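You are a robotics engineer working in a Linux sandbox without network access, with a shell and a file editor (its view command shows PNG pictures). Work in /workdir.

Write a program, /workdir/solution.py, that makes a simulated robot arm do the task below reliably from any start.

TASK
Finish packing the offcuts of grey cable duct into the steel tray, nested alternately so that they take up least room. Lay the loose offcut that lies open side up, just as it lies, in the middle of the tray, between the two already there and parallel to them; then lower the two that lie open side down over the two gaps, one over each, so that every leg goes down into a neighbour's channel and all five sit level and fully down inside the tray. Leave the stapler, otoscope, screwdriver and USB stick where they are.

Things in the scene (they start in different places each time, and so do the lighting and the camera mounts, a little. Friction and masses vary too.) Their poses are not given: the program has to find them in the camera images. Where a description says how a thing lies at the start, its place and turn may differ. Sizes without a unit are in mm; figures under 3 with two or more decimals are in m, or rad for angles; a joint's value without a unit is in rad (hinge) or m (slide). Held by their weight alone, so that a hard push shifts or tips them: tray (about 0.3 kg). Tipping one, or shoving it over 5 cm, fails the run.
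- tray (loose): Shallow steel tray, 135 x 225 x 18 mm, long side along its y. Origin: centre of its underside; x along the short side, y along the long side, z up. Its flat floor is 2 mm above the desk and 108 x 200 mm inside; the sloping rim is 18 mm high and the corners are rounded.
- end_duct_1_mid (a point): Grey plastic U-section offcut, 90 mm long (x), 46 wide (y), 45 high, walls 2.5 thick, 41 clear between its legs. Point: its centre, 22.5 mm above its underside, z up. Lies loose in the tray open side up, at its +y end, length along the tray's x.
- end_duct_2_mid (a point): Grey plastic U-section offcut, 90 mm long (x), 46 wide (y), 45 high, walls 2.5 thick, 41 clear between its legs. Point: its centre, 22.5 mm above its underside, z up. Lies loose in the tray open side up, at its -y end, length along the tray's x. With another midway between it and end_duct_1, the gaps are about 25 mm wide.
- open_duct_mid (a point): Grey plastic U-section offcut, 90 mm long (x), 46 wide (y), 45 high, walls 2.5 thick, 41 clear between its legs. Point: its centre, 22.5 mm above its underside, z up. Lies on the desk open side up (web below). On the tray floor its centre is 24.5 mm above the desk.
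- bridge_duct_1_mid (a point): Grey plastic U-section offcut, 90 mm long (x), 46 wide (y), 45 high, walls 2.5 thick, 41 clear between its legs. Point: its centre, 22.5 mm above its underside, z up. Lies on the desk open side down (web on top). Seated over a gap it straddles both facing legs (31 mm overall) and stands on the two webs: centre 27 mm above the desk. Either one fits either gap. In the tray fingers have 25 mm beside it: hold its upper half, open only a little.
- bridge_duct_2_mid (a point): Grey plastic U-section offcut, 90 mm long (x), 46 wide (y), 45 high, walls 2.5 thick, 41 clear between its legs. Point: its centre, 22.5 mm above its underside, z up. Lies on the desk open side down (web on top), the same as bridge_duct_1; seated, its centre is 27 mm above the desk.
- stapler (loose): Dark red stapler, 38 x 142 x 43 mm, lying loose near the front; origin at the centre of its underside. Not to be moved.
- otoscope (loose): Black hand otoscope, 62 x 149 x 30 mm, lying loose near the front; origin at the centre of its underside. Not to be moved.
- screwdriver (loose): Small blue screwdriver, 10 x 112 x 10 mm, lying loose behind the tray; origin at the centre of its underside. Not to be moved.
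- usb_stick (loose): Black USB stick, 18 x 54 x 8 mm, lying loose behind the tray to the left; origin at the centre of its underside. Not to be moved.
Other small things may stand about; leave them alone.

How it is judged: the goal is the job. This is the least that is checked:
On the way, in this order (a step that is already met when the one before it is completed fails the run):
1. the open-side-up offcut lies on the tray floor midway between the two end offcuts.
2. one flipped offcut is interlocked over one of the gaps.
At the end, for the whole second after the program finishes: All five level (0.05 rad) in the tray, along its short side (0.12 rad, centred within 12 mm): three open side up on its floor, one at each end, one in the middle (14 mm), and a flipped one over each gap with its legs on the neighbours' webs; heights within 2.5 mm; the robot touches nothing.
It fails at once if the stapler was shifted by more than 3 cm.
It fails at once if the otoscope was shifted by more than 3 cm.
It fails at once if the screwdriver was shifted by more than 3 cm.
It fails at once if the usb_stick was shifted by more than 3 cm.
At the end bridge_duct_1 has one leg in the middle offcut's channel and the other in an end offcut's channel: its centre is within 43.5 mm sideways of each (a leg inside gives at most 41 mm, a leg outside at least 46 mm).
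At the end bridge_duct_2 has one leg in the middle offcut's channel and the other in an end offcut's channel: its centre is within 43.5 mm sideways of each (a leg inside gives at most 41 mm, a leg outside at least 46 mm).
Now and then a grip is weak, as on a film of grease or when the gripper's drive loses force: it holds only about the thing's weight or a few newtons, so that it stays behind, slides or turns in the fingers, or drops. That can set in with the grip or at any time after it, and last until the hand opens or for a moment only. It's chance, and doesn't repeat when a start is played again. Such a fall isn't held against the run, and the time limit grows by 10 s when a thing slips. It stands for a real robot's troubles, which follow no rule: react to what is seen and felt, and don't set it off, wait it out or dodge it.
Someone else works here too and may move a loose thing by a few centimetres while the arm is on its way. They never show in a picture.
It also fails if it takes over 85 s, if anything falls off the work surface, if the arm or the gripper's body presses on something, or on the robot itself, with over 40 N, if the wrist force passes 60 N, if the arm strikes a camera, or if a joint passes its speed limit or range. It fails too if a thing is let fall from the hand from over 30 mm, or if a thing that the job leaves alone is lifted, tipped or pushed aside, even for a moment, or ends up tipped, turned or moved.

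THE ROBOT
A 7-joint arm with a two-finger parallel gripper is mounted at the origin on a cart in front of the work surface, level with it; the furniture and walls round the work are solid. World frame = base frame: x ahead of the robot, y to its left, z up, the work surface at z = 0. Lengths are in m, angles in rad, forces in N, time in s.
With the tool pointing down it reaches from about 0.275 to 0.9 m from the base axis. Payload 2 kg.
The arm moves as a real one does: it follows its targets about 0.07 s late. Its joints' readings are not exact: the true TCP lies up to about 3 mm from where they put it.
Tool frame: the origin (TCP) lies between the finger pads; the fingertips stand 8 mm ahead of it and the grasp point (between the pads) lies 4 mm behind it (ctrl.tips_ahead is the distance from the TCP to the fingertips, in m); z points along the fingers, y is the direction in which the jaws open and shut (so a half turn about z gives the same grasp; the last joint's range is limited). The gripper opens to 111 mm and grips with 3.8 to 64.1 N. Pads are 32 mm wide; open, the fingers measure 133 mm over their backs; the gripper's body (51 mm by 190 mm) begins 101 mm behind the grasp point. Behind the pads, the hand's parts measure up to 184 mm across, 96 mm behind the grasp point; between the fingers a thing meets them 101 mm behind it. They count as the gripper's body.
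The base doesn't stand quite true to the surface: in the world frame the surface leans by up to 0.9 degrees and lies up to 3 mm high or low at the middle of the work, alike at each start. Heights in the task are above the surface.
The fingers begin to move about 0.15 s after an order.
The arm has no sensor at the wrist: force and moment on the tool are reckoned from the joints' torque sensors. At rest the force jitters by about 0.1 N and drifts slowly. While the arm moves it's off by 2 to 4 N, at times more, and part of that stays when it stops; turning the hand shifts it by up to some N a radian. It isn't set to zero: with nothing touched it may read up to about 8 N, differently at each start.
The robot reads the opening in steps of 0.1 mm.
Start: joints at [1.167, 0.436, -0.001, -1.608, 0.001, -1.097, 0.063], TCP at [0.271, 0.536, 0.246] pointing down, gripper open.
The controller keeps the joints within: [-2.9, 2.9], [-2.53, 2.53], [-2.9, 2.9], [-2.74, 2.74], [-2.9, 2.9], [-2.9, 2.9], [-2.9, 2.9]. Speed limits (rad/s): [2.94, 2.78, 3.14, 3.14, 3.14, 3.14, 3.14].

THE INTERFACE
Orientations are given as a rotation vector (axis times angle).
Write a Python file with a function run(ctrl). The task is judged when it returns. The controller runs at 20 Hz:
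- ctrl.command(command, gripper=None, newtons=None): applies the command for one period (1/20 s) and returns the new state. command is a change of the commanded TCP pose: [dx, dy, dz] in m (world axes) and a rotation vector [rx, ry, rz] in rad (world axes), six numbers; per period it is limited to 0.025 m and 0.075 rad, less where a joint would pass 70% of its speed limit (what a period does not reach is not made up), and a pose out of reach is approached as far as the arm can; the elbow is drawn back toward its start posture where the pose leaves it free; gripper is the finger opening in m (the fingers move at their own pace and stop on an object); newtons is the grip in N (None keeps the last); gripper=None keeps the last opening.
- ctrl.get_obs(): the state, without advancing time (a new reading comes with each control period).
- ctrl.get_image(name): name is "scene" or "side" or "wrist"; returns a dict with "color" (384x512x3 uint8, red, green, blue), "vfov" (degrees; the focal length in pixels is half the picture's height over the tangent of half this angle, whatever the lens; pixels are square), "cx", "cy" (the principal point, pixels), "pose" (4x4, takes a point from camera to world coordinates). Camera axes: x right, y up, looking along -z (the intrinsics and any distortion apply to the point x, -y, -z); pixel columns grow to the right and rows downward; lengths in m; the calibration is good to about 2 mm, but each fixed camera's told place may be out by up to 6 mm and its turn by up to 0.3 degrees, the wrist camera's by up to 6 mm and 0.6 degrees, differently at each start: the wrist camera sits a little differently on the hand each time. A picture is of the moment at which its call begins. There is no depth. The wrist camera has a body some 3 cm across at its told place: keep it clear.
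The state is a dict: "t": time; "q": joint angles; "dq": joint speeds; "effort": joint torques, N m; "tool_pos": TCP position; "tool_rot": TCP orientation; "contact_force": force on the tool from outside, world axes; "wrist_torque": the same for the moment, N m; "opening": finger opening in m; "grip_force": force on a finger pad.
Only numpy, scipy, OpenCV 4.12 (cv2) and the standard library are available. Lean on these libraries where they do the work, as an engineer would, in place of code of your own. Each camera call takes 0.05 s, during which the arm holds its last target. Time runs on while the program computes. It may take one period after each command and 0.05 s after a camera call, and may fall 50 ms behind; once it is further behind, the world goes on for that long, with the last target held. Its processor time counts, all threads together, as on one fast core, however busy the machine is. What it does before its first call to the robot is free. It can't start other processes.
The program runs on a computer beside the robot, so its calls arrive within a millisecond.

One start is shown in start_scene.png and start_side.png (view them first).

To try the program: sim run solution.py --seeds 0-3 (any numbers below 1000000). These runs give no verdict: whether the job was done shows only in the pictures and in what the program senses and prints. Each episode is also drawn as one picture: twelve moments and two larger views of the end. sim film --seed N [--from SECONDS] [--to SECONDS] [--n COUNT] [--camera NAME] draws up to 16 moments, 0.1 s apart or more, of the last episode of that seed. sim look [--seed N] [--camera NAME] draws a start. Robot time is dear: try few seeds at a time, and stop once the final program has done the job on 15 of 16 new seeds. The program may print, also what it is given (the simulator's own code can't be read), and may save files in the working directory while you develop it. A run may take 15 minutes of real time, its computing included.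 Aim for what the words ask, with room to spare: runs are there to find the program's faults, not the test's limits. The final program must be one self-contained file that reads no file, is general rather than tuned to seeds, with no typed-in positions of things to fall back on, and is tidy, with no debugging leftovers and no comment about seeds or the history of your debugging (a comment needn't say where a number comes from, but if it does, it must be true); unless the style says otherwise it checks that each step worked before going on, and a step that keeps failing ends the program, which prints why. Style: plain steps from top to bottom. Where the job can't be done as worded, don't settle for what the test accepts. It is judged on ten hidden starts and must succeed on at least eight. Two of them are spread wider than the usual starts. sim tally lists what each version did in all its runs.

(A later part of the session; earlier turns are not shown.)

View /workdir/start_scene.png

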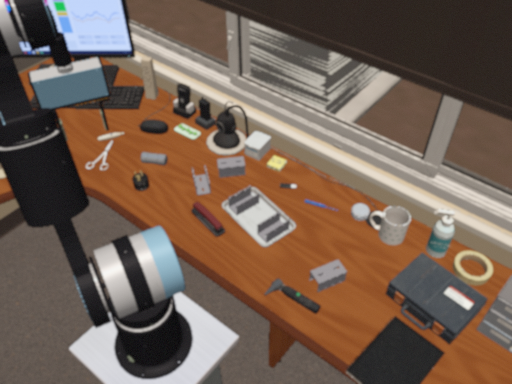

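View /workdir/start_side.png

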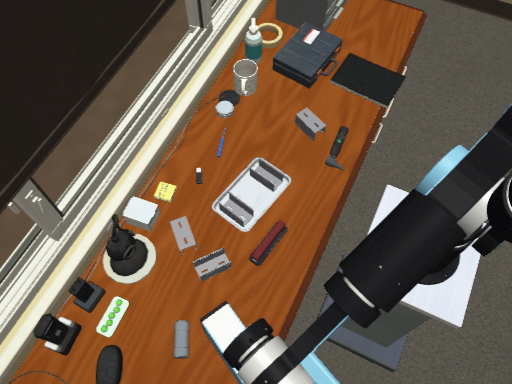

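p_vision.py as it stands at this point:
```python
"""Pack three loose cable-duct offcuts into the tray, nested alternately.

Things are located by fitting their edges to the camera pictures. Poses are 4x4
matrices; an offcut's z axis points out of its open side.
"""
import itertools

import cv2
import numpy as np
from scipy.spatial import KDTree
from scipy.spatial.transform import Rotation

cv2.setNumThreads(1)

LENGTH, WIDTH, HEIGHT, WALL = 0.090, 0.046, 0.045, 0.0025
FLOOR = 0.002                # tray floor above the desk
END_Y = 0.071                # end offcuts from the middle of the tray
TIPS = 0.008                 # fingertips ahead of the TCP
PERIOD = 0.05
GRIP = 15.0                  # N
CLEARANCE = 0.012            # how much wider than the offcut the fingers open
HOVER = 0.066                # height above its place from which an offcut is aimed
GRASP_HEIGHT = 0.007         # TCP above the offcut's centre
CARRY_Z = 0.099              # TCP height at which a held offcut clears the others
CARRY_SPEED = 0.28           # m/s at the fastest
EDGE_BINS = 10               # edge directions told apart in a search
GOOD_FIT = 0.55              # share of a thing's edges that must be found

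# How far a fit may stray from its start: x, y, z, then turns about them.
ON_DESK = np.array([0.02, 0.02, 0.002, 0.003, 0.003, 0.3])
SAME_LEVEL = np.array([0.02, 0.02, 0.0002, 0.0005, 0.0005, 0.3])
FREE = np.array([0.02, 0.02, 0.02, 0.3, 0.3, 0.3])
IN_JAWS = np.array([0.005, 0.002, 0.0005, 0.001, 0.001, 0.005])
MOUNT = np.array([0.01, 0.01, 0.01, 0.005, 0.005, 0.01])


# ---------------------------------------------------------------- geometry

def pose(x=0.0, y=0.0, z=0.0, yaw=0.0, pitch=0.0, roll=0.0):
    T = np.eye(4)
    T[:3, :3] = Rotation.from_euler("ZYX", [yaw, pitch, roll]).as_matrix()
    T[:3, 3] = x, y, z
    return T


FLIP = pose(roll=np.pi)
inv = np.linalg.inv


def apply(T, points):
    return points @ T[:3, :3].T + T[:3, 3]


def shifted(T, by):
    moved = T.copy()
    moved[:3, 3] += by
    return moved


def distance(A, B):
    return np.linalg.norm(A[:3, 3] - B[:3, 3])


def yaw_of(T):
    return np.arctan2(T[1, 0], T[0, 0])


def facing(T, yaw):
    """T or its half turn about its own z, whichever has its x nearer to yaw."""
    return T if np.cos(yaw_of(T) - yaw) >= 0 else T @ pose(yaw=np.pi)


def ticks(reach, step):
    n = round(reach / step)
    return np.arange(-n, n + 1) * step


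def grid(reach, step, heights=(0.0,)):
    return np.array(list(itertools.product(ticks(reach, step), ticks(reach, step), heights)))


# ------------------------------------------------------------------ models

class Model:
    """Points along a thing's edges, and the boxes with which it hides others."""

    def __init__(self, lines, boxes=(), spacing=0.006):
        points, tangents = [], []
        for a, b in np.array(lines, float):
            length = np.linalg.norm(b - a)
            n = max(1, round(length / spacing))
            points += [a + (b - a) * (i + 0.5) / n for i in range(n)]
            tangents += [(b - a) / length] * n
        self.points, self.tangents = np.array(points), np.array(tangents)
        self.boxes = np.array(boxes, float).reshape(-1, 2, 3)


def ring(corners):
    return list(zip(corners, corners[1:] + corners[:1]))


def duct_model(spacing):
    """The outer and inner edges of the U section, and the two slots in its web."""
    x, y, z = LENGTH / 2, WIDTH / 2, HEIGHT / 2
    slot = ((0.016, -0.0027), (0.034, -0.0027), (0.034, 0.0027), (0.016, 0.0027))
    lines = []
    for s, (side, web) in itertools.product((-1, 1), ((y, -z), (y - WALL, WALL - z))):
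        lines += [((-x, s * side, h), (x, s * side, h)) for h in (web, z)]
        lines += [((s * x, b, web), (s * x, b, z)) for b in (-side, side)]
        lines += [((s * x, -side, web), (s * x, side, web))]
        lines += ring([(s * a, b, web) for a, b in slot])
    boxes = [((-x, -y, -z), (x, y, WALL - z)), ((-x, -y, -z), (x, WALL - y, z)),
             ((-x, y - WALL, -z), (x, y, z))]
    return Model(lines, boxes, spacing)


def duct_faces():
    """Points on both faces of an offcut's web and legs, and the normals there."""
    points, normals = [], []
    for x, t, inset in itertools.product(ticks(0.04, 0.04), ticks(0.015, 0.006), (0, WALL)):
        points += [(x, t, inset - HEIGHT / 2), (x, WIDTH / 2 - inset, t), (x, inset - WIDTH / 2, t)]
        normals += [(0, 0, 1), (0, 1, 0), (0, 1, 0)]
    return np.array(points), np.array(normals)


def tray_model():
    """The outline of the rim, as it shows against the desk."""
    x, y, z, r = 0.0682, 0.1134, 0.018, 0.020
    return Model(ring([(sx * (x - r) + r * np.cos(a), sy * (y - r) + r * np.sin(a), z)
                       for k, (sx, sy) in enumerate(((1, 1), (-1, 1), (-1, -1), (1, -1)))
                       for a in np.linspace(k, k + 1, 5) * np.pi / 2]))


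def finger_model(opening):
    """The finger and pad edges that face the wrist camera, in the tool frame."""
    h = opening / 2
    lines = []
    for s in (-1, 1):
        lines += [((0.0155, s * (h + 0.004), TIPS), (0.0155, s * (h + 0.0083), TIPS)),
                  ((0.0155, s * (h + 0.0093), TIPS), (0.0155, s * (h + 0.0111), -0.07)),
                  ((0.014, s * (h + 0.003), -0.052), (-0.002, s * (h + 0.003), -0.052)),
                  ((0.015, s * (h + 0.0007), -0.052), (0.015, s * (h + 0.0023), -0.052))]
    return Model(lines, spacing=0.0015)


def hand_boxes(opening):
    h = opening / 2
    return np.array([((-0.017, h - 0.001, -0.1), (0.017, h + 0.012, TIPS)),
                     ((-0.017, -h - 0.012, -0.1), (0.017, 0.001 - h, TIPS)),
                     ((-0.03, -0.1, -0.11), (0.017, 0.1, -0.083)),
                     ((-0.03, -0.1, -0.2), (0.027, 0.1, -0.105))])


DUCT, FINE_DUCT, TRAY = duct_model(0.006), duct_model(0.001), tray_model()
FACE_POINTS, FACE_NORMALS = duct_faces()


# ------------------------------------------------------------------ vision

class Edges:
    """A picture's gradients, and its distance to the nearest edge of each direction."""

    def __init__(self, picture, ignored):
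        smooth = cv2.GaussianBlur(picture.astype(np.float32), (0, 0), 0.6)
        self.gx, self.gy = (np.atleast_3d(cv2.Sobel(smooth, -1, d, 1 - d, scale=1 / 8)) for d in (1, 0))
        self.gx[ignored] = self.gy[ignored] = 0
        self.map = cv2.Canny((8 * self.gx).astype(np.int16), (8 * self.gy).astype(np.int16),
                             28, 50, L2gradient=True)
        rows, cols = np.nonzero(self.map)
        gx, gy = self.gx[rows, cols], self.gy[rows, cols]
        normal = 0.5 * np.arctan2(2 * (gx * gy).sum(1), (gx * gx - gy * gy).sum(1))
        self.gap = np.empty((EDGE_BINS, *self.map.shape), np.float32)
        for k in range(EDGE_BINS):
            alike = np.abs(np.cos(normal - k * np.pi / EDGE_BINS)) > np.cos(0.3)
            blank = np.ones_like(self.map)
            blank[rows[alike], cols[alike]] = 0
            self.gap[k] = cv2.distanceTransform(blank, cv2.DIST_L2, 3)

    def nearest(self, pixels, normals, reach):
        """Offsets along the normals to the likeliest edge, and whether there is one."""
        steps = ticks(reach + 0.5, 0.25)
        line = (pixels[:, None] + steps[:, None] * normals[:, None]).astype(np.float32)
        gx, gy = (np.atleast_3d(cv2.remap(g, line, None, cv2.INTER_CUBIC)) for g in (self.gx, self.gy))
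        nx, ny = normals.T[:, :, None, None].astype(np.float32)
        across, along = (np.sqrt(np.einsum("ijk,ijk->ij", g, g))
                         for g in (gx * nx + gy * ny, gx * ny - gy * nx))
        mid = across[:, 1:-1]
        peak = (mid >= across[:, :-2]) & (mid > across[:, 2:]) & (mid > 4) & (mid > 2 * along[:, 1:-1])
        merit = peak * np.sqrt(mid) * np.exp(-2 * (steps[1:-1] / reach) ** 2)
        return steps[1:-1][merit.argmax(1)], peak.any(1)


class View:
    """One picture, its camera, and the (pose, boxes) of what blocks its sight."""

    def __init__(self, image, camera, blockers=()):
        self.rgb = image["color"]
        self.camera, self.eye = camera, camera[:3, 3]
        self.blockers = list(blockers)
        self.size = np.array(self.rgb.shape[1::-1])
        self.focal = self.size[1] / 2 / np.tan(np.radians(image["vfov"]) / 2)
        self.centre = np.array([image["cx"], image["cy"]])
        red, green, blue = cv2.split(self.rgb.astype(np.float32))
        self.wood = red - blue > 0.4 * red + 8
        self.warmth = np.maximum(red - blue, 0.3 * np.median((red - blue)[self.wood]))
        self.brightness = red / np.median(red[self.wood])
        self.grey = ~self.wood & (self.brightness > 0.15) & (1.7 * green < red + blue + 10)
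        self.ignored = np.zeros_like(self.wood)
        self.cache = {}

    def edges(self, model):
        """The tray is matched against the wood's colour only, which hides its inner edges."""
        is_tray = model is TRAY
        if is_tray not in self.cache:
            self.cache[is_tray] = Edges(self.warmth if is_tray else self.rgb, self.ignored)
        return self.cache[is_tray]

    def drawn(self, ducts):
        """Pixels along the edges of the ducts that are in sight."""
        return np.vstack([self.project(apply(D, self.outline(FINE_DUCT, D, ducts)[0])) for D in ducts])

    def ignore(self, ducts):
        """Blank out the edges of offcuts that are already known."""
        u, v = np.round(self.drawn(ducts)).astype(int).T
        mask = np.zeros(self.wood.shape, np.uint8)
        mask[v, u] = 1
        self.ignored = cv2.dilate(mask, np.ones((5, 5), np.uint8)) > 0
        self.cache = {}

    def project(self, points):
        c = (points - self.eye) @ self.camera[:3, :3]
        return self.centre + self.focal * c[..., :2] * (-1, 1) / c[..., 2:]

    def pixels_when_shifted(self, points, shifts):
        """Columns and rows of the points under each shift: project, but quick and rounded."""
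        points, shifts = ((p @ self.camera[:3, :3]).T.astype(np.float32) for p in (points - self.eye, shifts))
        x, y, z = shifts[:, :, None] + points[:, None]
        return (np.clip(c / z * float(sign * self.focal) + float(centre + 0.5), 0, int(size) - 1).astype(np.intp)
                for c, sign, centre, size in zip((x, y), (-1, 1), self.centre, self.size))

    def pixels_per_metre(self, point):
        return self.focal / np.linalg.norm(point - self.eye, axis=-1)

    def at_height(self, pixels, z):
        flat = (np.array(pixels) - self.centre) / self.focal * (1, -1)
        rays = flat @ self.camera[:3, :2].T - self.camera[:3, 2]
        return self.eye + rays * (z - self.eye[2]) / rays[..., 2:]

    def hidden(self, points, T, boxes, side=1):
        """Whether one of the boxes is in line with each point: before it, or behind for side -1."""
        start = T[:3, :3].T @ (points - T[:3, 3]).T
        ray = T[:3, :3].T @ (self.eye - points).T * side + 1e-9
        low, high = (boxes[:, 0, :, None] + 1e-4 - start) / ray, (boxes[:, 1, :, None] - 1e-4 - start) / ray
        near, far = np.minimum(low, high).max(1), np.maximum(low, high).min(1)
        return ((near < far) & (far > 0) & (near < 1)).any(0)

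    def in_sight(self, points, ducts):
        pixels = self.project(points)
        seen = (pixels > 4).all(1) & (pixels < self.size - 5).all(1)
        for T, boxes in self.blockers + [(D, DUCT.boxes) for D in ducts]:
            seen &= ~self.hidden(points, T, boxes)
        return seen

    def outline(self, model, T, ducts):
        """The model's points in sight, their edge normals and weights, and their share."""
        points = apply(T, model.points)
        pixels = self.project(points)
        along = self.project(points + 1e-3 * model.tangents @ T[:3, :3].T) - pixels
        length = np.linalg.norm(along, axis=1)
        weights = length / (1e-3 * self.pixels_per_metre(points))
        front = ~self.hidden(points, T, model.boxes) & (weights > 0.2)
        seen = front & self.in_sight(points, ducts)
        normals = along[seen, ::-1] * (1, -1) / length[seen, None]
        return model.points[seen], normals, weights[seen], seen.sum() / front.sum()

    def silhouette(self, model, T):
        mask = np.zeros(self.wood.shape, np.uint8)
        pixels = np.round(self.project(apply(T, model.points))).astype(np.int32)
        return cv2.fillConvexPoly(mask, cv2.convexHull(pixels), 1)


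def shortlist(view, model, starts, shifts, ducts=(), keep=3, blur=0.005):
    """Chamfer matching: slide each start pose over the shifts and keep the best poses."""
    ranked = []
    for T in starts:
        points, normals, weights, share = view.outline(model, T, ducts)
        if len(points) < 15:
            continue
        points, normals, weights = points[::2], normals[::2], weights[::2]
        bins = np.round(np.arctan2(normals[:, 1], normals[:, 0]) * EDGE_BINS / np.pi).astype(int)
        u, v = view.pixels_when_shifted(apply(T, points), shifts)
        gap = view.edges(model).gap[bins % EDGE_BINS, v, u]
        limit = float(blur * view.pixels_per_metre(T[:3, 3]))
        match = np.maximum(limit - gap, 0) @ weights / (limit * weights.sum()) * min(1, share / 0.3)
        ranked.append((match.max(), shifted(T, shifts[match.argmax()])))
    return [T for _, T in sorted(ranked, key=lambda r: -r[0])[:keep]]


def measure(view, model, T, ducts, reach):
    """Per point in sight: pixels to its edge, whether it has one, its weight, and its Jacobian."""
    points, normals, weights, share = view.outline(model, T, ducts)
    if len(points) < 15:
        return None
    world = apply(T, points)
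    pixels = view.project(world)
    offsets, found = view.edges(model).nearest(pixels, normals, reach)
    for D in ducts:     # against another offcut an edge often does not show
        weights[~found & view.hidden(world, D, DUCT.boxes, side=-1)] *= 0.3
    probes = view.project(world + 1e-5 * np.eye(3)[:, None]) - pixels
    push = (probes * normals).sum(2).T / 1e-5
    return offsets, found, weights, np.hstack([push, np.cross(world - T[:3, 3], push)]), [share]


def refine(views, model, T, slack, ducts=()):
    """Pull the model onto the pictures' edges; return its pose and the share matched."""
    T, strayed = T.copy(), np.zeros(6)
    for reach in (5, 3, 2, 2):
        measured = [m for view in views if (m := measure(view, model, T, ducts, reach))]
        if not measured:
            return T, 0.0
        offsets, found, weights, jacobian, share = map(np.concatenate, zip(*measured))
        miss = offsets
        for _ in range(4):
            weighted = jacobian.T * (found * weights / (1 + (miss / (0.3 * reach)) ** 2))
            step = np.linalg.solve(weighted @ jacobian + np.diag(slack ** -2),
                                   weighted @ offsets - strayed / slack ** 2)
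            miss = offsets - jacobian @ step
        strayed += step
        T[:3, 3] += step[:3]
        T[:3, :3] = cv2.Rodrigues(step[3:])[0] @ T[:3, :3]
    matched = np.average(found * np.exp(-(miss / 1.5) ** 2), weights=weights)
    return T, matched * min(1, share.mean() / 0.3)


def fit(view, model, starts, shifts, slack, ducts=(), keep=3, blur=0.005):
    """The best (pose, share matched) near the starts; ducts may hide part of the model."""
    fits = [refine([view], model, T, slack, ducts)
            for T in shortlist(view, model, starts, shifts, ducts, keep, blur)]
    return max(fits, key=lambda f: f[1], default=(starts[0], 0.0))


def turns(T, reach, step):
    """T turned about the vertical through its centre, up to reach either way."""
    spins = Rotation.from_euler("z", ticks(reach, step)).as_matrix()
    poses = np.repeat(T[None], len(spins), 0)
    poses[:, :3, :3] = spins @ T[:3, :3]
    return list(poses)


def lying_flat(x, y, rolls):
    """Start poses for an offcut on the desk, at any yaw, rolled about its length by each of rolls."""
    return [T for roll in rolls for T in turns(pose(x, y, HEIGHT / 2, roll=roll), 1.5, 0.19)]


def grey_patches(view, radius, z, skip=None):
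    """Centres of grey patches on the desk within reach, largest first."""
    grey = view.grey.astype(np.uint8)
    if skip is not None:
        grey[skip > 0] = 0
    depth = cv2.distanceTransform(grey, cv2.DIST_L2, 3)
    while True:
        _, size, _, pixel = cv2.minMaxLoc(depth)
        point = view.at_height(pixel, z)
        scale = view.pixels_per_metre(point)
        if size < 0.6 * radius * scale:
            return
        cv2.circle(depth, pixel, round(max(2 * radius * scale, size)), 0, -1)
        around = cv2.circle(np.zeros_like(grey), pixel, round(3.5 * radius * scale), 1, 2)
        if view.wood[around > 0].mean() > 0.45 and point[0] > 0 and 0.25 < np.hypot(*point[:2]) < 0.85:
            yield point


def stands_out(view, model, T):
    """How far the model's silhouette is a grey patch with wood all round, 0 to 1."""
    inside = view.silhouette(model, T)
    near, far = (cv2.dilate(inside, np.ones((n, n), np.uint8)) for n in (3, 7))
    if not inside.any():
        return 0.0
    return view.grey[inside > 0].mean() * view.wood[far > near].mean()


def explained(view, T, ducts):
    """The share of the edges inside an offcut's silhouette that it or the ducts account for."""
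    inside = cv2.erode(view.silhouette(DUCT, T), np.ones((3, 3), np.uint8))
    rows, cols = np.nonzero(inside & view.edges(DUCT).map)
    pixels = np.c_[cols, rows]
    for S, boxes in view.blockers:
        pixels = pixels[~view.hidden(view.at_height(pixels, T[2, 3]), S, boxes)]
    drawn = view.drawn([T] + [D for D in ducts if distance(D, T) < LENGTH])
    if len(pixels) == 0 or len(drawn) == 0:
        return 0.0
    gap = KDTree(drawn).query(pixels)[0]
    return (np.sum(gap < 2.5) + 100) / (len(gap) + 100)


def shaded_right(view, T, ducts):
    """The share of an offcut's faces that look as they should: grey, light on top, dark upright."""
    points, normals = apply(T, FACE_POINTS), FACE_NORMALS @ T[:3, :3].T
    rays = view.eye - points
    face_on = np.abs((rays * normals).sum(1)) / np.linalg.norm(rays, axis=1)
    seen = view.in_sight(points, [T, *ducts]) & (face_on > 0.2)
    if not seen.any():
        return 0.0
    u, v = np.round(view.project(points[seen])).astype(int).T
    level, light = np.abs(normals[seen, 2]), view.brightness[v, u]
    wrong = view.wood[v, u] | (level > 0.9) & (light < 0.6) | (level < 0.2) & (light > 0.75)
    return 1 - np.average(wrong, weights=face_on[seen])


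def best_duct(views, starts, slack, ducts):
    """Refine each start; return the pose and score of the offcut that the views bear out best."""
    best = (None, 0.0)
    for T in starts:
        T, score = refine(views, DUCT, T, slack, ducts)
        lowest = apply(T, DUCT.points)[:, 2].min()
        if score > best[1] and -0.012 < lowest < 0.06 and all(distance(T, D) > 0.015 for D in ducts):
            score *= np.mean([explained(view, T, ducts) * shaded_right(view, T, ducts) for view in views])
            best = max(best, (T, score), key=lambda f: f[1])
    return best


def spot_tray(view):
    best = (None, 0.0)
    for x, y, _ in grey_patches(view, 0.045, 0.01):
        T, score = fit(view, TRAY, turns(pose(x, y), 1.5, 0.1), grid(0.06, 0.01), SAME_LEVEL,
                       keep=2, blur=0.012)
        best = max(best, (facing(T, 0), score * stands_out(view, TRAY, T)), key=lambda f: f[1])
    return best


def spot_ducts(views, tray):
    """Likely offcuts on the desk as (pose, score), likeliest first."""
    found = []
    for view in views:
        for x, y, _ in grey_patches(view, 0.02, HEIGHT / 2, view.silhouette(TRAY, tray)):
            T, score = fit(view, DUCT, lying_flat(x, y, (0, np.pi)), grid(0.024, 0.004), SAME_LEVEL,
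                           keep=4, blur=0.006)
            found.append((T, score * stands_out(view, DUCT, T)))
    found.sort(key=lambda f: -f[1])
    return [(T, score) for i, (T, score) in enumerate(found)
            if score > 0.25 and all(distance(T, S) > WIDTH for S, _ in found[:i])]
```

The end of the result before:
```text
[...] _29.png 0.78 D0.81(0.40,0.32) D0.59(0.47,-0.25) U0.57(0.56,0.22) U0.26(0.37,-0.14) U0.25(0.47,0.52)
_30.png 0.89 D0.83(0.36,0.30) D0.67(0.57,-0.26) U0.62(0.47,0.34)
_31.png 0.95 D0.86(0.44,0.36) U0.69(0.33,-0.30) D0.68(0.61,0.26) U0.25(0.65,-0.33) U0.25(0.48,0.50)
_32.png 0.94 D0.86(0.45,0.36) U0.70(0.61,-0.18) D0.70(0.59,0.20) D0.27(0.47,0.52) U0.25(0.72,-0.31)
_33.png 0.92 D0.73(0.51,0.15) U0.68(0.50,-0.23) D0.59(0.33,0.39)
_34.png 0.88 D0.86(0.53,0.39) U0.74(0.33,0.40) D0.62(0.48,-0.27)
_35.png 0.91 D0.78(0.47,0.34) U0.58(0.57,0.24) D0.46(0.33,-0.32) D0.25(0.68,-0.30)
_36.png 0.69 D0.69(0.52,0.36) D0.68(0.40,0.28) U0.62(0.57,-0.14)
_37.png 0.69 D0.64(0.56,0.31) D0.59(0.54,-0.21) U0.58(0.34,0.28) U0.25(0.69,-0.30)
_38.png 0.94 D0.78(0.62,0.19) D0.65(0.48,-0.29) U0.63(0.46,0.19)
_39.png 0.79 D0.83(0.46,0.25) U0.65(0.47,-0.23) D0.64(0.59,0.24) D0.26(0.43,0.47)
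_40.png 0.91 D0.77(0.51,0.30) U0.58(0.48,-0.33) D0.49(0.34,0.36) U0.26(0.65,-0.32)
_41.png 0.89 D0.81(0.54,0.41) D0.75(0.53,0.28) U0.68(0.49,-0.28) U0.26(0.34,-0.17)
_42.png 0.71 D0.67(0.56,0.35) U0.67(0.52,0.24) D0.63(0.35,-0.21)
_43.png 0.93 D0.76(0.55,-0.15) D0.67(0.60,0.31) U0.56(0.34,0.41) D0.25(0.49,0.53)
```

```bash
cd /workdir; sed -i 's/if score > 0.25 and all(distance/if score > 0.3 and all(distance/' p_vision.py
cat > build.sh <<'E'
cat p_vision.py p_task.py | grep -v '^ *log(' > solution.py
cat p_vision.py p_task.py p_dev.py > dev.py
E
sh build.sh; awk 'length>110{print FILENAME":"FNR": "length}' solution.py; wc -l solution.py; cat solution.py | head -420
```

```bash
cd /workdir; cat > p_sab2.py <<'E'

_S=dict(n=0,was=False,left=0,done=set())
_cmd=Rec.command
def _command(s,c,gripper=None,newtons=None):
    o=s.c.get_obs(); hold=o['grip_force']>2 and gripper<.04
    if hold and not _S['was']: _S['n']+=1
    _S['was']=hold; n=_S['n']
    if n==1: newtons=4
    if _S['left']>0: _S['left']-=1; gripper=.056
    elif hold and n not in _S['done']:
        T=_TR[0]; near=np.linalg.norm(o['tool_pos'][:2]-T.pose[:2,3])<.04
        if (n==3 and o['tool_pos'][2]>.036) or (n==4 and near) or (n==5 and near and o['tool_pos'][2]<.07):
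            _S['done'].add(n); _S['left']=1; gripper=.056; print('DROP',n,round(o['t'],1))
    return _cmd(s,c,gripper,newtons)
Rec.command=_command
_TR=[None]; _sv=survey
def survey(c):
    r=_sv(c); _TR[0]=r[0]; return r
E
cat dev.py p_sab2.py > devs.py; sim run devs.py --seeds 115 > out.txt; sim run devs.py --seeds 118 >> out.txt; grep -v "^    [0-9.]*    \|  tray" out.txt
```

```text
solution.py:238: 113
solution.py:747: 111
972 solution.py
"""Pack three loose cable-duct offcuts into the tray, nested alternately.

Things are located by fitting their edges to the camera pictures. Poses are 4x4
matrices; an offcut's z axis points out of its open side.
"""
import itertools

import cv2
import numpy as np
from scipy.spatial import KDTree
from scipy.spatial.transform import Rotation

cv2.setNumThreads(1)

LENGTH, WIDTH, HEIGHT, WALL = 0.090, 0.046, 0.045, 0.0025
FLOOR = 0.002                # tray floor above the desk
END_Y = 0.071                # end offcuts from the middle of the tray
TIPS = 0.008                 # fingertips ahead of the TCP
PERIOD = 0.05
GRIP = 15.0                  # N
CLEARANCE = 0.012            # how much wider than the offcut the fingers open
HOVER = 0.066                # height above its place from which an offcut is aimed
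GRASP_HEIGHT = 0.007         # TCP above the offcut's centre
CARRY_Z = 0.099              # TCP height at which a held offcut clears the others
CARRY_SPEED = 0.28           # m/s at the fastest
EDGE_BINS = 10               # edge directions told apart in a search
GOOD_FIT = 0.55              # share of a thing's edges that must be found

# How far a fit may stray from its start: x, y, z, then turns about them.
ON_DESK = np.array([0.02, 0.02, 0.002, 0.003, 0.003, 0.3])
SAME_LEVEL = np.array([0.02, 0.02, 0.0002, 0.0005, 0.0005, 0.3])
FREE = np.array([0.02, 0.02, 0.02, 0.3, 0.3, 0.3])
IN_JAWS = np.array([0.005, 0.002, 0.0005, 0.001, 0.001, 0.005])
MOUNT = np.array([0.01, 0.01, 0.01, 0.005, 0.005, 0.01])


# ---------------------------------------------------------------- geometry

def pose(x=0.0, y=0.0, z=0.0, yaw=0.0, pitch=0.0, roll=0.0):
    T = np.eye(4)
    T[:3, :3] = Rotation.from_euler("ZYX", [yaw, pitch, roll]).as_matrix()
    T[:3, 3] = x, y, z
    return T


FLIP = pose(roll=np.pi)
inv = np.linalg.inv


def apply(T, points):
    return points @ T[:3, :3].T + T[:3, 3]


def shifted(T, by):
    moved = T.copy()
    moved[:3, 3] += by
    return moved


def distance(A, B):
    return np.linalg.norm(A[:3, 3] - B[:3, 3])


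def yaw_of(T):
    return np.arctan2(T[1, 0], T[0, 0])


def facing(T, yaw):
    """T or its half turn about its own z, whichever has its x nearer to yaw."""
    return T if np.cos(yaw_of(T) - yaw) >= 0 else T @ pose(yaw=np.pi)


def ticks(reach, step):
    n = round(reach / step)
    return np.arange(-n, n + 1) * step


def grid(reach, step, heights=(0.0,)):
    return np.array(list(itertools.product(ticks(reach, step), ticks(reach, step), heights)))


# ------------------------------------------------------------------ models

class Model:
    """Points along a thing's edges, and the boxes with which it hides others."""

    def __init__(self, lines, boxes=(), spacing=0.006):
        points, tangents = [], []
        for a, b in np.array(lines, float):
            length = np.linalg.norm(b - a)
            n = max(1, round(length / spacing))
            points += [a + (b - a) * (i + 0.5) / n for i in range(n)]
            tangents += [(b - a) / length] * n
        self.points, self.tangents = np.array(points), np.array(tangents)
        self.boxes = np.array(boxes, float).reshape(-1, 2, 3)


def ring(corners):
    return list(zip(corners, corners[1:] + corners[:1]))


def duct_model(spacing):
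    """The outer and inner edges of the U section, and the two slots in its web."""
    x, y, z = LENGTH / 2, WIDTH / 2, HEIGHT / 2
    slot = ((0.016, -0.0027), (0.034, -0.0027), (0.034, 0.0027), (0.016, 0.0027))
    lines = []
    for s, (side, web) in itertools.product((-1, 1), ((y, -z), (y - WALL, WALL - z))):
        lines += [((-x, s * side, h), (x, s * side, h)) for h in (web, z)]
        lines += [((s * x, b, web), (s * x, b, z)) for b in (-side, side)]
        lines += [((s * x, -side, web), (s * x, side, web))]
        lines += ring([(s * a, b, web) for a, b in slot])
    boxes = [((-x, -y, -z), (x, y, WALL - z)), ((-x, -y, -z), (x, WALL - y, z)),
             ((-x, y - WALL, -z), (x, y, z))]
    return Model(lines, boxes, spacing)


def duct_faces():
    """Points on both faces of an offcut's web and legs, and the normals there."""
    points, normals = [], []
    for x, t, inset in itertools.product(ticks(0.04, 0.04), ticks(0.015, 0.006), (0, WALL)):
        points += [(x, t, inset - HEIGHT / 2), (x, WIDTH / 2 - inset, t), (x, inset - WIDTH / 2, t)]
        normals += [(0, 0, 1), (0, 1, 0), (0, 1, 0)]
    return np.array(points), np.array(normals)


def tray_model():
    """The outline of the rim, as it shows against the desk."""
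    x, y, z, r = 0.0682, 0.1134, 0.018, 0.020
    return Model(ring([(sx * (x - r) + r * np.cos(a), sy * (y - r) + r * np.sin(a), z)
                       for k, (sx, sy) in enumerate(((1, 1), (-1, 1), (-1, -1), (1, -1)))
                       for a in np.linspace(k, k + 1, 5) * np.pi / 2]))


def finger_model(opening):
    """The finger and pad edges that face the wrist camera, in the tool frame."""
    h = opening / 2
    lines = []
    for s in (-1, 1):
        lines += [((0.0155, s * (h + 0.004), TIPS), (0.0155, s * (h + 0.0083), TIPS)),
                  ((0.0155, s * (h + 0.0093), TIPS), (0.0155, s * (h + 0.0111), -0.07)),
                  ((0.014, s * (h + 0.003), -0.052), (-0.002, s * (h + 0.003), -0.052)),
                  ((0.015, s * (h + 0.0007), -0.052), (0.015, s * (h + 0.0023), -0.052))]
    return Model(lines, spacing=0.0015)


def hand_boxes(opening):
    h = opening / 2
    return np.array([((-0.017, h - 0.001, -0.1), (0.017, h + 0.012, TIPS)),
                     ((-0.017, -h - 0.012, -0.1), (0.017, 0.001 - h, TIPS)),
                     ((-0.03, -0.1, -0.11), (0.017, 0.1, -0.083)),
                     ((-0.03, -0.1, -0.2), (0.027, 0.1, -0.105))])


DUCT, FINE_DUCT, TRAY = duct_model(0.006), duct_model(0.001), tray_model()
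FACE_POINTS, FACE_NORMALS = duct_faces()


# ------------------------------------------------------------------ vision

class Edges:
    """A picture's gradients, and its distance to the nearest edge of each direction."""

    def __init__(self, picture, ignored):
        smooth = cv2.GaussianBlur(picture.astype(np.float32), (0, 0), 0.6)
        self.gx, self.gy = (np.atleast_3d(cv2.Sobel(smooth, -1, d, 1 - d, scale=1 / 8)) for d in (1, 0))
        self.gx[ignored] = self.gy[ignored] = 0
        self.map = cv2.Canny((8 * self.gx).astype(np.int16), (8 * self.gy).astype(np.int16),
                             28, 50, L2gradient=True)
        rows, cols = np.nonzero(self.map)
        gx, gy = self.gx[rows, cols], self.gy[rows, cols]
        normal = 0.5 * np.arctan2(2 * (gx * gy).sum(1), (gx * gx - gy * gy).sum(1))
        self.gap = np.empty((EDGE_BINS, *self.map.shape), np.float32)
        for k in range(EDGE_BINS):
            alike = np.abs(np.cos(normal - k * np.pi / EDGE_BINS)) > np.cos(0.3)
            blank = np.ones_like(self.map)
            blank[rows[alike], cols[alike]] = 0
            self.gap[k] = cv2.distanceTransform(blank, cv2.DIST_L2, 3)

    def nearest(self, pixels, normals, reach):
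        """Offsets along the normals to the likeliest edge, and whether there is one."""
        steps = ticks(reach + 0.5, 0.25)
        line = (pixels[:, None] + steps[:, None] * normals[:, None]).astype(np.float32)
        gx, gy = (np.atleast_3d(cv2.remap(g, line, None, cv2.INTER_CUBIC)) for g in (self.gx, self.gy))
        nx, ny = normals.T[:, :, None, None].astype(np.float32)
        across, along = (np.sqrt(np.einsum("ijk,ijk->ij", g, g))
                         for g in (gx * nx + gy * ny, gx * ny - gy * nx))
        mid = across[:, 1:-1]
        peak = (mid >= across[:, :-2]) & (mid > across[:, 2:]) & (mid > 4) & (mid > 2 * along[:, 1:-1])
        merit = peak * np.sqrt(mid) * np.exp(-2 * (steps[1:-1] / reach) ** 2)
        return steps[1:-1][merit.argmax(1)], peak.any(1)


class View:
    """One picture, its camera, and the (pose, boxes) of what blocks its sight."""

    def __init__(self, image, camera, blockers=()):
        self.rgb = image["color"]
        self.camera, self.eye = camera, camera[:3, 3]
        self.blockers = list(blockers)
        self.size = np.array(self.rgb.shape[1::-1])
        self.focal = self.size[1] / 2 / np.tan(np.radians(image["vfov"]) / 2)
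        self.centre = np.array([image["cx"], image["cy"]])
        red, green, blue = cv2.split(self.rgb.astype(np.float32))
        self.wood = red - blue > 0.4 * red + 8
        self.warmth = np.maximum(red - blue, 0.3 * np.median((red - blue)[self.wood]))
        self.brightness = red / np.median(red[self.wood])
        self.grey = ~self.wood & (self.brightness > 0.15) & (1.7 * green < red + blue + 10)
        self.ignored = np.zeros_like(self.wood)
        self.cache = {}

    def edges(self, model):
        """The tray is matched against the wood's colour only, which hides its inner edges."""
        is_tray = model is TRAY
        if is_tray not in self.cache:
            self.cache[is_tray] = Edges(self.warmth if is_tray else self.rgb, self.ignored)
        return self.cache[is_tray]

    def drawn(self, ducts):
        """Pixels along the edges of the ducts that are in sight."""
        return np.vstack([self.project(apply(D, self.outline(FINE_DUCT, D, ducts)[0])) for D in ducts])

    def ignore(self, ducts):
        """Blank out the edges of offcuts that are already known."""
        u, v = np.round(self.drawn(ducts)).astype(int).T
        mask = np.zeros(self.wood.shape, np.uint8)
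        mask[v, u] = 1
        self.ignored = cv2.dilate(mask, np.ones((5, 5), np.uint8)) > 0
        self.cache = {}

    def project(self, points):
        c = (points - self.eye) @ self.camera[:3, :3]
        return self.centre + self.focal * c[..., :2] * (-1, 1) / c[..., 2:]

    def pixels_when_shifted(self, points, shifts):
        """Columns and rows of the points under each shift: project, but quick and rounded."""
        points, shifts = ((p @ self.camera[:3, :3]).T.astype(np.float32) for p in (points - self.eye, shifts))
        x, y, z = shifts[:, :, None] + points[:, None]
        return (np.clip(c / z * float(sign * self.focal) + float(centre + 0.5), 0, int(size) - 1).astype(np.intp)
                for c, sign, centre, size in zip((x, y), (-1, 1), self.centre, self.size))

    def pixels_per_metre(self, point):
        return self.focal / np.linalg.norm(point - self.eye, axis=-1)

    def at_height(self, pixels, z):
        flat = (np.array(pixels) - self.centre) / self.focal * (1, -1)
        rays = flat @ self.camera[:3, :2].T - self.camera[:3, 2]
        return self.eye + rays * (z - self.eye[2]) / rays[..., 2:]

    def hidden(self, points, T, boxes, side=1):
        """Whether one of the boxes is in line with each point: before it, or behind for side -1."""
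        start = T[:3, :3].T @ (points - T[:3, 3]).T
        ray = T[:3, :3].T @ (self.eye - points).T * side + 1e-9
        low, high = (boxes[:, 0, :, None] + 1e-4 - start) / ray, (boxes[:, 1, :, None] - 1e-4 - start) / ray
        near, far = np.minimum(low, high).max(1), np.maximum(low, high).min(1)
        return ((near < far) & (far > 0) & (near < 1)).any(0)

    def in_sight(self, points, ducts):
        pixels = self.project(points)
        seen = (pixels > 4).all(1) & (pixels < self.size - 5).all(1)
        for T, boxes in self.blockers + [(D, DUCT.boxes) for D in ducts]:
            seen &= ~self.hidden(points, T, boxes)
        return seen

    def outline(self, model, T, ducts):
        """The model's points in sight, their edge normals and weights, and their share."""
        points = apply(T, model.points)
        pixels = self.project(points)
        along = self.project(points + 1e-3 * model.tangents @ T[:3, :3].T) - pixels
        length = np.linalg.norm(along, axis=1)
        weights = length / (1e-3 * self.pixels_per_metre(points))
        front = ~self.hidden(points, T, model.boxes) & (weights > 0.2)
        seen = front & self.in_sight(points, ducts)
        normals = along[seen, ::-1] * (1, -1) / length[seen, None]
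        return model.points[seen], normals, weights[seen], seen.sum() / front.sum()

    def silhouette(self, model, T):
        mask = np.zeros(self.wood.shape, np.uint8)
        pixels = np.round(self.project(apply(T, model.points))).astype(np.int32)
        return cv2.fillConvexPoly(mask, cv2.convexHull(pixels), 1)


def shortlist(view, model, starts, shifts, ducts=(), keep=3, blur=0.005):
    """Chamfer matching: slide each start pose over the shifts and keep the best poses."""
    ranked = []
    for T in starts:
        points, normals, weights, share = view.outline(model, T, ducts)
        if len(points) < 15:
            continue
        points, normals, weights = points[::2], normals[::2], weights[::2]
        bins = np.round(np.arctan2(normals[:, 1], normals[:, 0]) * EDGE_BINS / np.pi).astype(int)
        u, v = view.pixels_when_shifted(apply(T, points), shifts)
        gap = view.edges(model).gap[bins % EDGE_BINS, v, u]
        limit = float(blur * view.pixels_per_metre(T[:3, 3]))
        match = np.maximum(limit - gap, 0) @ weights / (limit * weights.sum()) * min(1, share / 0.3)
        ranked.append((match.max(), shifted(T, shifts[match.argmax()])))
    return [T for _, T in sorted(ranked, key=lambda r: -r[0])[:keep]]


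def measure(view, model, T, ducts, reach):
    """Per point in sight: pixels to its edge, whether it has one, its weight, and its Jacobian."""
    points, normals, weights, share = view.outline(model, T, ducts)
    if len(points) < 15:
        return None
    world = apply(T, points)
    pixels = view.project(world)
    offsets, found = view.edges(model).nearest(pixels, normals, reach)
    for D in ducts:     # against another offcut an edge often does not show
        weights[~found & view.hidden(world, D, DUCT.boxes, side=-1)] *= 0.3
    probes = view.project(world + 1e-5 * np.eye(3)[:, None]) - pixels
    push = (probes * normals).sum(2).T / 1e-5
    return offsets, found, weights, np.hstack([push, np.cross(world - T[:3, 3], push)]), [share]


def refine(views, model, T, slack, ducts=()):
    """Pull the model onto the pictures' edges; return its pose and the share matched."""
    T, strayed = T.copy(), np.zeros(6)
    for reach in (5, 3, 2, 2):
        measured = [m for view in views if (m := measure(view, model, T, ducts, reach))]
        if not measured:
            return T, 0.0
        offsets, found, weights, jacobian, share = map(np.concatenate, zip(*measured))
        miss = offsets
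        for _ in range(4):
            weighted = jacobian.T * (found * weights / (1 + (miss / (0.3 * reach)) ** 2))
            step = np.linalg.solve(weighted @ jacobian + np.diag(slack ** -2),
                                   weighted @ offsets - strayed / slack ** 2)
            miss = offsets - jacobian @ step
        strayed += step
        T[:3, 3] += step[:3]
        T[:3, :3] = cv2.Rodrigues(step[3:])[0] @ T[:3, :3]
    matched = np.average(found * np.exp(-(miss / 1.5) ** 2), weights=weights)
    return T, matched * min(1, share.mean() / 0.3)


def fit(view, model, starts, shifts, slack, ducts=(), keep=3, blur=0.005):
    """The best (pose, share matched) near the starts; ducts may hide part of the model."""
    fits = [refine([view], model, T, slack, ducts)
            for T in shortlist(view, model, starts, shifts, ducts, keep, blur)]
    return max(fits, key=lambda f: f[1], default=(starts[0], 0.0))


def turns(T, reach, step):
    """T turned about the vertical through its centre, up to reach either way."""
    spins = Rotation.from_euler("z", ticks(reach, step)).as_matrix()
    poses = np.repeat(T[None], len(spins), 0)
    poses[:, :3, :3] = spins @ T[:3, :3]
    return list(poses)


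def lying_flat(x, y, rolls):
    """Start poses for an offcut on the desk, at any yaw, rolled about its length by each of rolls."""
    return [T for roll in rolls for T in turns(pose(x, y, HEIGHT / 2, roll=roll), 1.5, 0.19)]


def grey_patches(view, radius, z, skip=None):
    """Centres of grey patches on the desk within reach, largest first."""
    grey = view.grey.astype(np.uint8)
    if skip is not None:
        grey[skip > 0] = 0
    depth = cv2.distanceTransform(grey, cv2.DIST_L2, 3)
    while True:
        _, size, _, pixel = cv2.minMaxLoc(depth)
        point = view.at_height(pixel, z)
        scale = view.pixels_per_metre(point)
        if size < 0.6 * radius * scale:
            return
        cv2.circle(depth, pixel, round(max(2 * radius * scale, size)), 0, -1)
        around = cv2.circle(np.zeros_like(grey), pixel, round(3.5 * radius * scale), 1, 2)
        if view.wood[around > 0].mean() > 0.45 and point[0] > 0 and 0.25 < np.hypot(*point[:2]) < 0.85:
            yield point


def stands_out(view, model, T):
    """How far the model's silhouette is a grey patch with wood all round, 0 to 1."""
    inside = view.silhouette(model, T)
    near, far = (cv2.dilate(inside, np.ones((n, n), np.uint8)) for n in (3, 7))
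    if not inside.any():
        return 0.0
    return view.grey[inside > 0].mean() * view.wood[far > near].mean()


def explained(view, T, ducts):
    """The share of the edges inside an offcut's silhouette that it or the ducts account for."""
    inside = cv2.erode(view.silhouette(DUCT, T), np.ones((3, 3), np.uint8))
    rows, cols = np.nonzero(inside & view.edges(DUCT).map)
    pixels = np.c_[cols, rows]
    for S, boxes in view.blockers:
        pixels = pixels[~view.hidden(view.at_height(pixels, T[2, 3]), S, boxes)]
    drawn = view.drawn([T] + [D for D in ducts if distance(D, T) < LENGTH])
    if len(pixels) == 0 or len(drawn) == 0:
        return 0.0
    gap = KDTree(drawn).query(pixels)[0]
    return (np.sum(gap < 2.5) + 100) / (len(gap) + 100)


def shaded_right(view, T, ducts):
    """The share of an offcut's faces that look as they should: grey, light on top, dark upright."""
    points, normals = apply(T, FACE_POINTS), FACE_NORMALS @ T[:3, :3].T
    rays = view.eye - points
    face_on = np.abs((rays * normals).sum(1)) / np.linalg.norm(rays, axis=1)
    seen = view.in_sight(points, [T, *ducts]) & (face_on > 0.2)
    if not seen.any():
        return 0.0
    u, v = np.round(view.project(points[seen])).astype(int).T
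    level, light = np.abs(normals[seen, 2]), view.brightness[v, u]
    wrong = view.wood[v, u] | (level > 0.9) & (light < 0.6) | (level < 0.2) & (light > 0.75)
    return 1 - np.average(wrong, weights=face_on[seen])


def best_duct(views, starts, slack, ducts):
    """Refine each start; return the pose and score of the offcut that the views bear out best."""
    best = (None, 0.0)
    for T in starts:
        T, score = refine(views, DUCT, T, slack, ducts)
        lowest = apply(T, DUCT.points)[:, 2].min()
        if score > best[1] and -0.012 < lowest < 0.06 and all(distance(T, D) > 0.015 for D in ducts):
            score *= np.mean([explained(view, T, ducts) * shaded_right(view, T, ducts) for view in views])
            best = max(best, (T, score), key=lambda f: f[1])
    return best
```

```text
seed 115: ran (56.67 s, 2.82 s of it while the program computed)
  peaks (forces smoothed over 0.04 s; joint_speed as a share of its limit): {'wrist_N': 27.41, 'joint_speed': 0.31}
  printed:
    3.1  near 0 (503.2,312.0,23.9) ypr -0.290 -0.000 0.003 U s0.76
    4.2  near 0 (503.3,311.2,23.4) ypr -0.291 -0.000 0.004 U s0.80
    9.5 s: the grip is poor, so the offcut is put back
    14.6  flat 0 (503.0,312.9,22.5) ypr -0.277 0.006 0.011 U s0.70
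    14.7  fallen 0 (502.8,313.2,21.9) ypr -0.289 -0.007 -0.002 U s0.80
    16.1  near 0 (503.6,311.6,23.0) ypr -0.292 -0.007 0.000 U s0.79
    23.4  down 0 (-0.0,0.0,1.4) ypr 0.000 -0.000 -0.000 U s0.00
    25.5  check 0 (-0.5,0.1,24.5) ypr -0.009 -0.000 0.000 U s0.81
    27.1  near 0 (569.6,-154.9,26.2) ypr 0.546 -0.000 0.000 D s0.95
    28.1  near 0 (569.8,-155.7,26.2) ypr 0.544 -0.000 -0.000 D s0.91
    DROP 3 29.8
    30.1 s: the offcut slipped out of the fingers
    35.4  flat 0 (581.8,-166.9,25.4) ypr 0.474 -0.009 -0.005 D s0.82
    35.5  fallen 0 (581.8,-166.9,25.4) ypr 0.474 -0.009 -0.005 D s0.82
    36.9  near 0 (581.0,-168.9,26.1) ypr 0.472 -0.009 -0.005 D s0.93
    DROP 4 40.3
    40.6 s: the offcut slipped out of the fingers
    42.7  check 0 (-1.9,-31.0,27.0) ypr -0.030 -0.000 -0.000 D s0.74
    44.9  near 0 (572.5,401.5,23.9) ypr 0.566 -0.000 0.000 D s0.95
    46.0  near 0 (573.0,400.7,23.6) ypr 0.565 -0.000 0.000 D s0.91
    DROP 5 52.2
    52.6  down 0 (0.7,0.1,-17.9) ypr -0.000 0.001 -0.000 U s0.00
    54.6  check 0 (-0.7,35.6,27.0) ypr -0.005 -0.000 0.000 D s0.78
    55.3 s: all five offcuts are nested in the tray
    data/run_1799220961023.pk
seed 115 drawn, picture: /workdir/pics/film_26_115.png
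1 run
seed 118: ran (92.95 s, 5.7 s of it while the program computed)
  peaks (forces smoothed over 0.04 s; joint_speed as a share of its limit): {'wrist_N': 20.83, 'joint_speed': 0.44}; upsets: ['open_duct was moved 15 mm at 3.8 s']
  printed:
    5.5  near 0 (442.8,-333.0,26.0) ypr 0.319 0.000 0.002 U s0.73
    6.6  near 0 (443.2,-333.5,26.3) ypr 0.319 -0.000 0.003 U s0.79
    11.1 s: the grip is poor, so the offcut is put back
    16.4  flat 0 (444.2,-332.9,23.0) ypr 0.332 0.006 0.033 U s0.64
    16.4  fallen 0 (444.2,-332.8,22.1) ypr 0.322 0.006 0.038 U s0.66
    17.9  near 0 (442.9,-333.3,23.9) ypr 0.318 0.006 0.036 U s0.68
    25.7  down 0 (0.3,-0.2,-0.3) ypr 0.000 -0.001 -0.000 U s0.00
    27.7  check 0 (-0.4,0.0,24.5) ypr 0.019 -0.000 0.000 U s0.72
    29.4  near 0 (594.2,261.2,24.2) ypr -0.764 -0.000 0.000 D s0.96
    30.4  near 0 (594.2,260.5,24.2) ypr -0.765 -0.000 0.000 D s0.91
    DROP 3 32.0
    32.4 s: the offcut slipped out of the fingers
    37.6  flat 0 (610.2,273.8,23.2) ypr -0.783 0.006 -0.013 D s0.87
    37.7  fallen 0 (610.2,273.8,23.3) ypr -0.784 0.004 -0.011 D s0.87
    39.1  near 0 (610.7,272.3,24.0) ypr -0.783 0.004 -0.011 D s0.92
    DROP 4 42.7
    43.1 s: the offcut slipped out of the fingers
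    45.0  check 0 (1.9,26.8,27.0) ypr 0.021 -0.000 0.000 D s0.79
    61.9  flat 0 (593.8,261.6,23.3) ypr 0.001 0.005 0.003 D s0.84
    62.0  fallen 0 (593.9,261.6,23.2) ypr 0.001 0.006 0.002 D s0.85
    62.0 s: sliding an offcut into its place
    69.4  near 0 (594.4,260.0,24.0) ypr -0.000 0.006 0.002 D s0.92
    DROP 5 74.3
    74.7  down 0 (0.9,0.0,-18.0) ypr -0.001 0.002 -0.000 U s0.00
    76.8  check 0 (0.4,33.8,27.0) ypr 0.026 -0.000 0.000 D s0.79
    80.3  near 0 (414.8,394.6,23.7) ypr 0.150 -0.000 0.000 D s0.93
    81.4  near 0 (415.3,394.1,23.3) ypr 0.148 -0.000 -0.000 D s0.92
    88.9  down 0 (0.1,-0.0,-2.9) ypr -0.000 0.000 -0.000 U s0.00
    91.0  check 0 (-0.5,-35.0,27.0) ypr 0.024 -0.000 -0.000 D s0.77
    91.6 s: all five offcuts are nested in the tray
    data/run_1799221179113.pk
seed 118 drawn, picture: /workdir/pics/film_27_118.png
1 run
```

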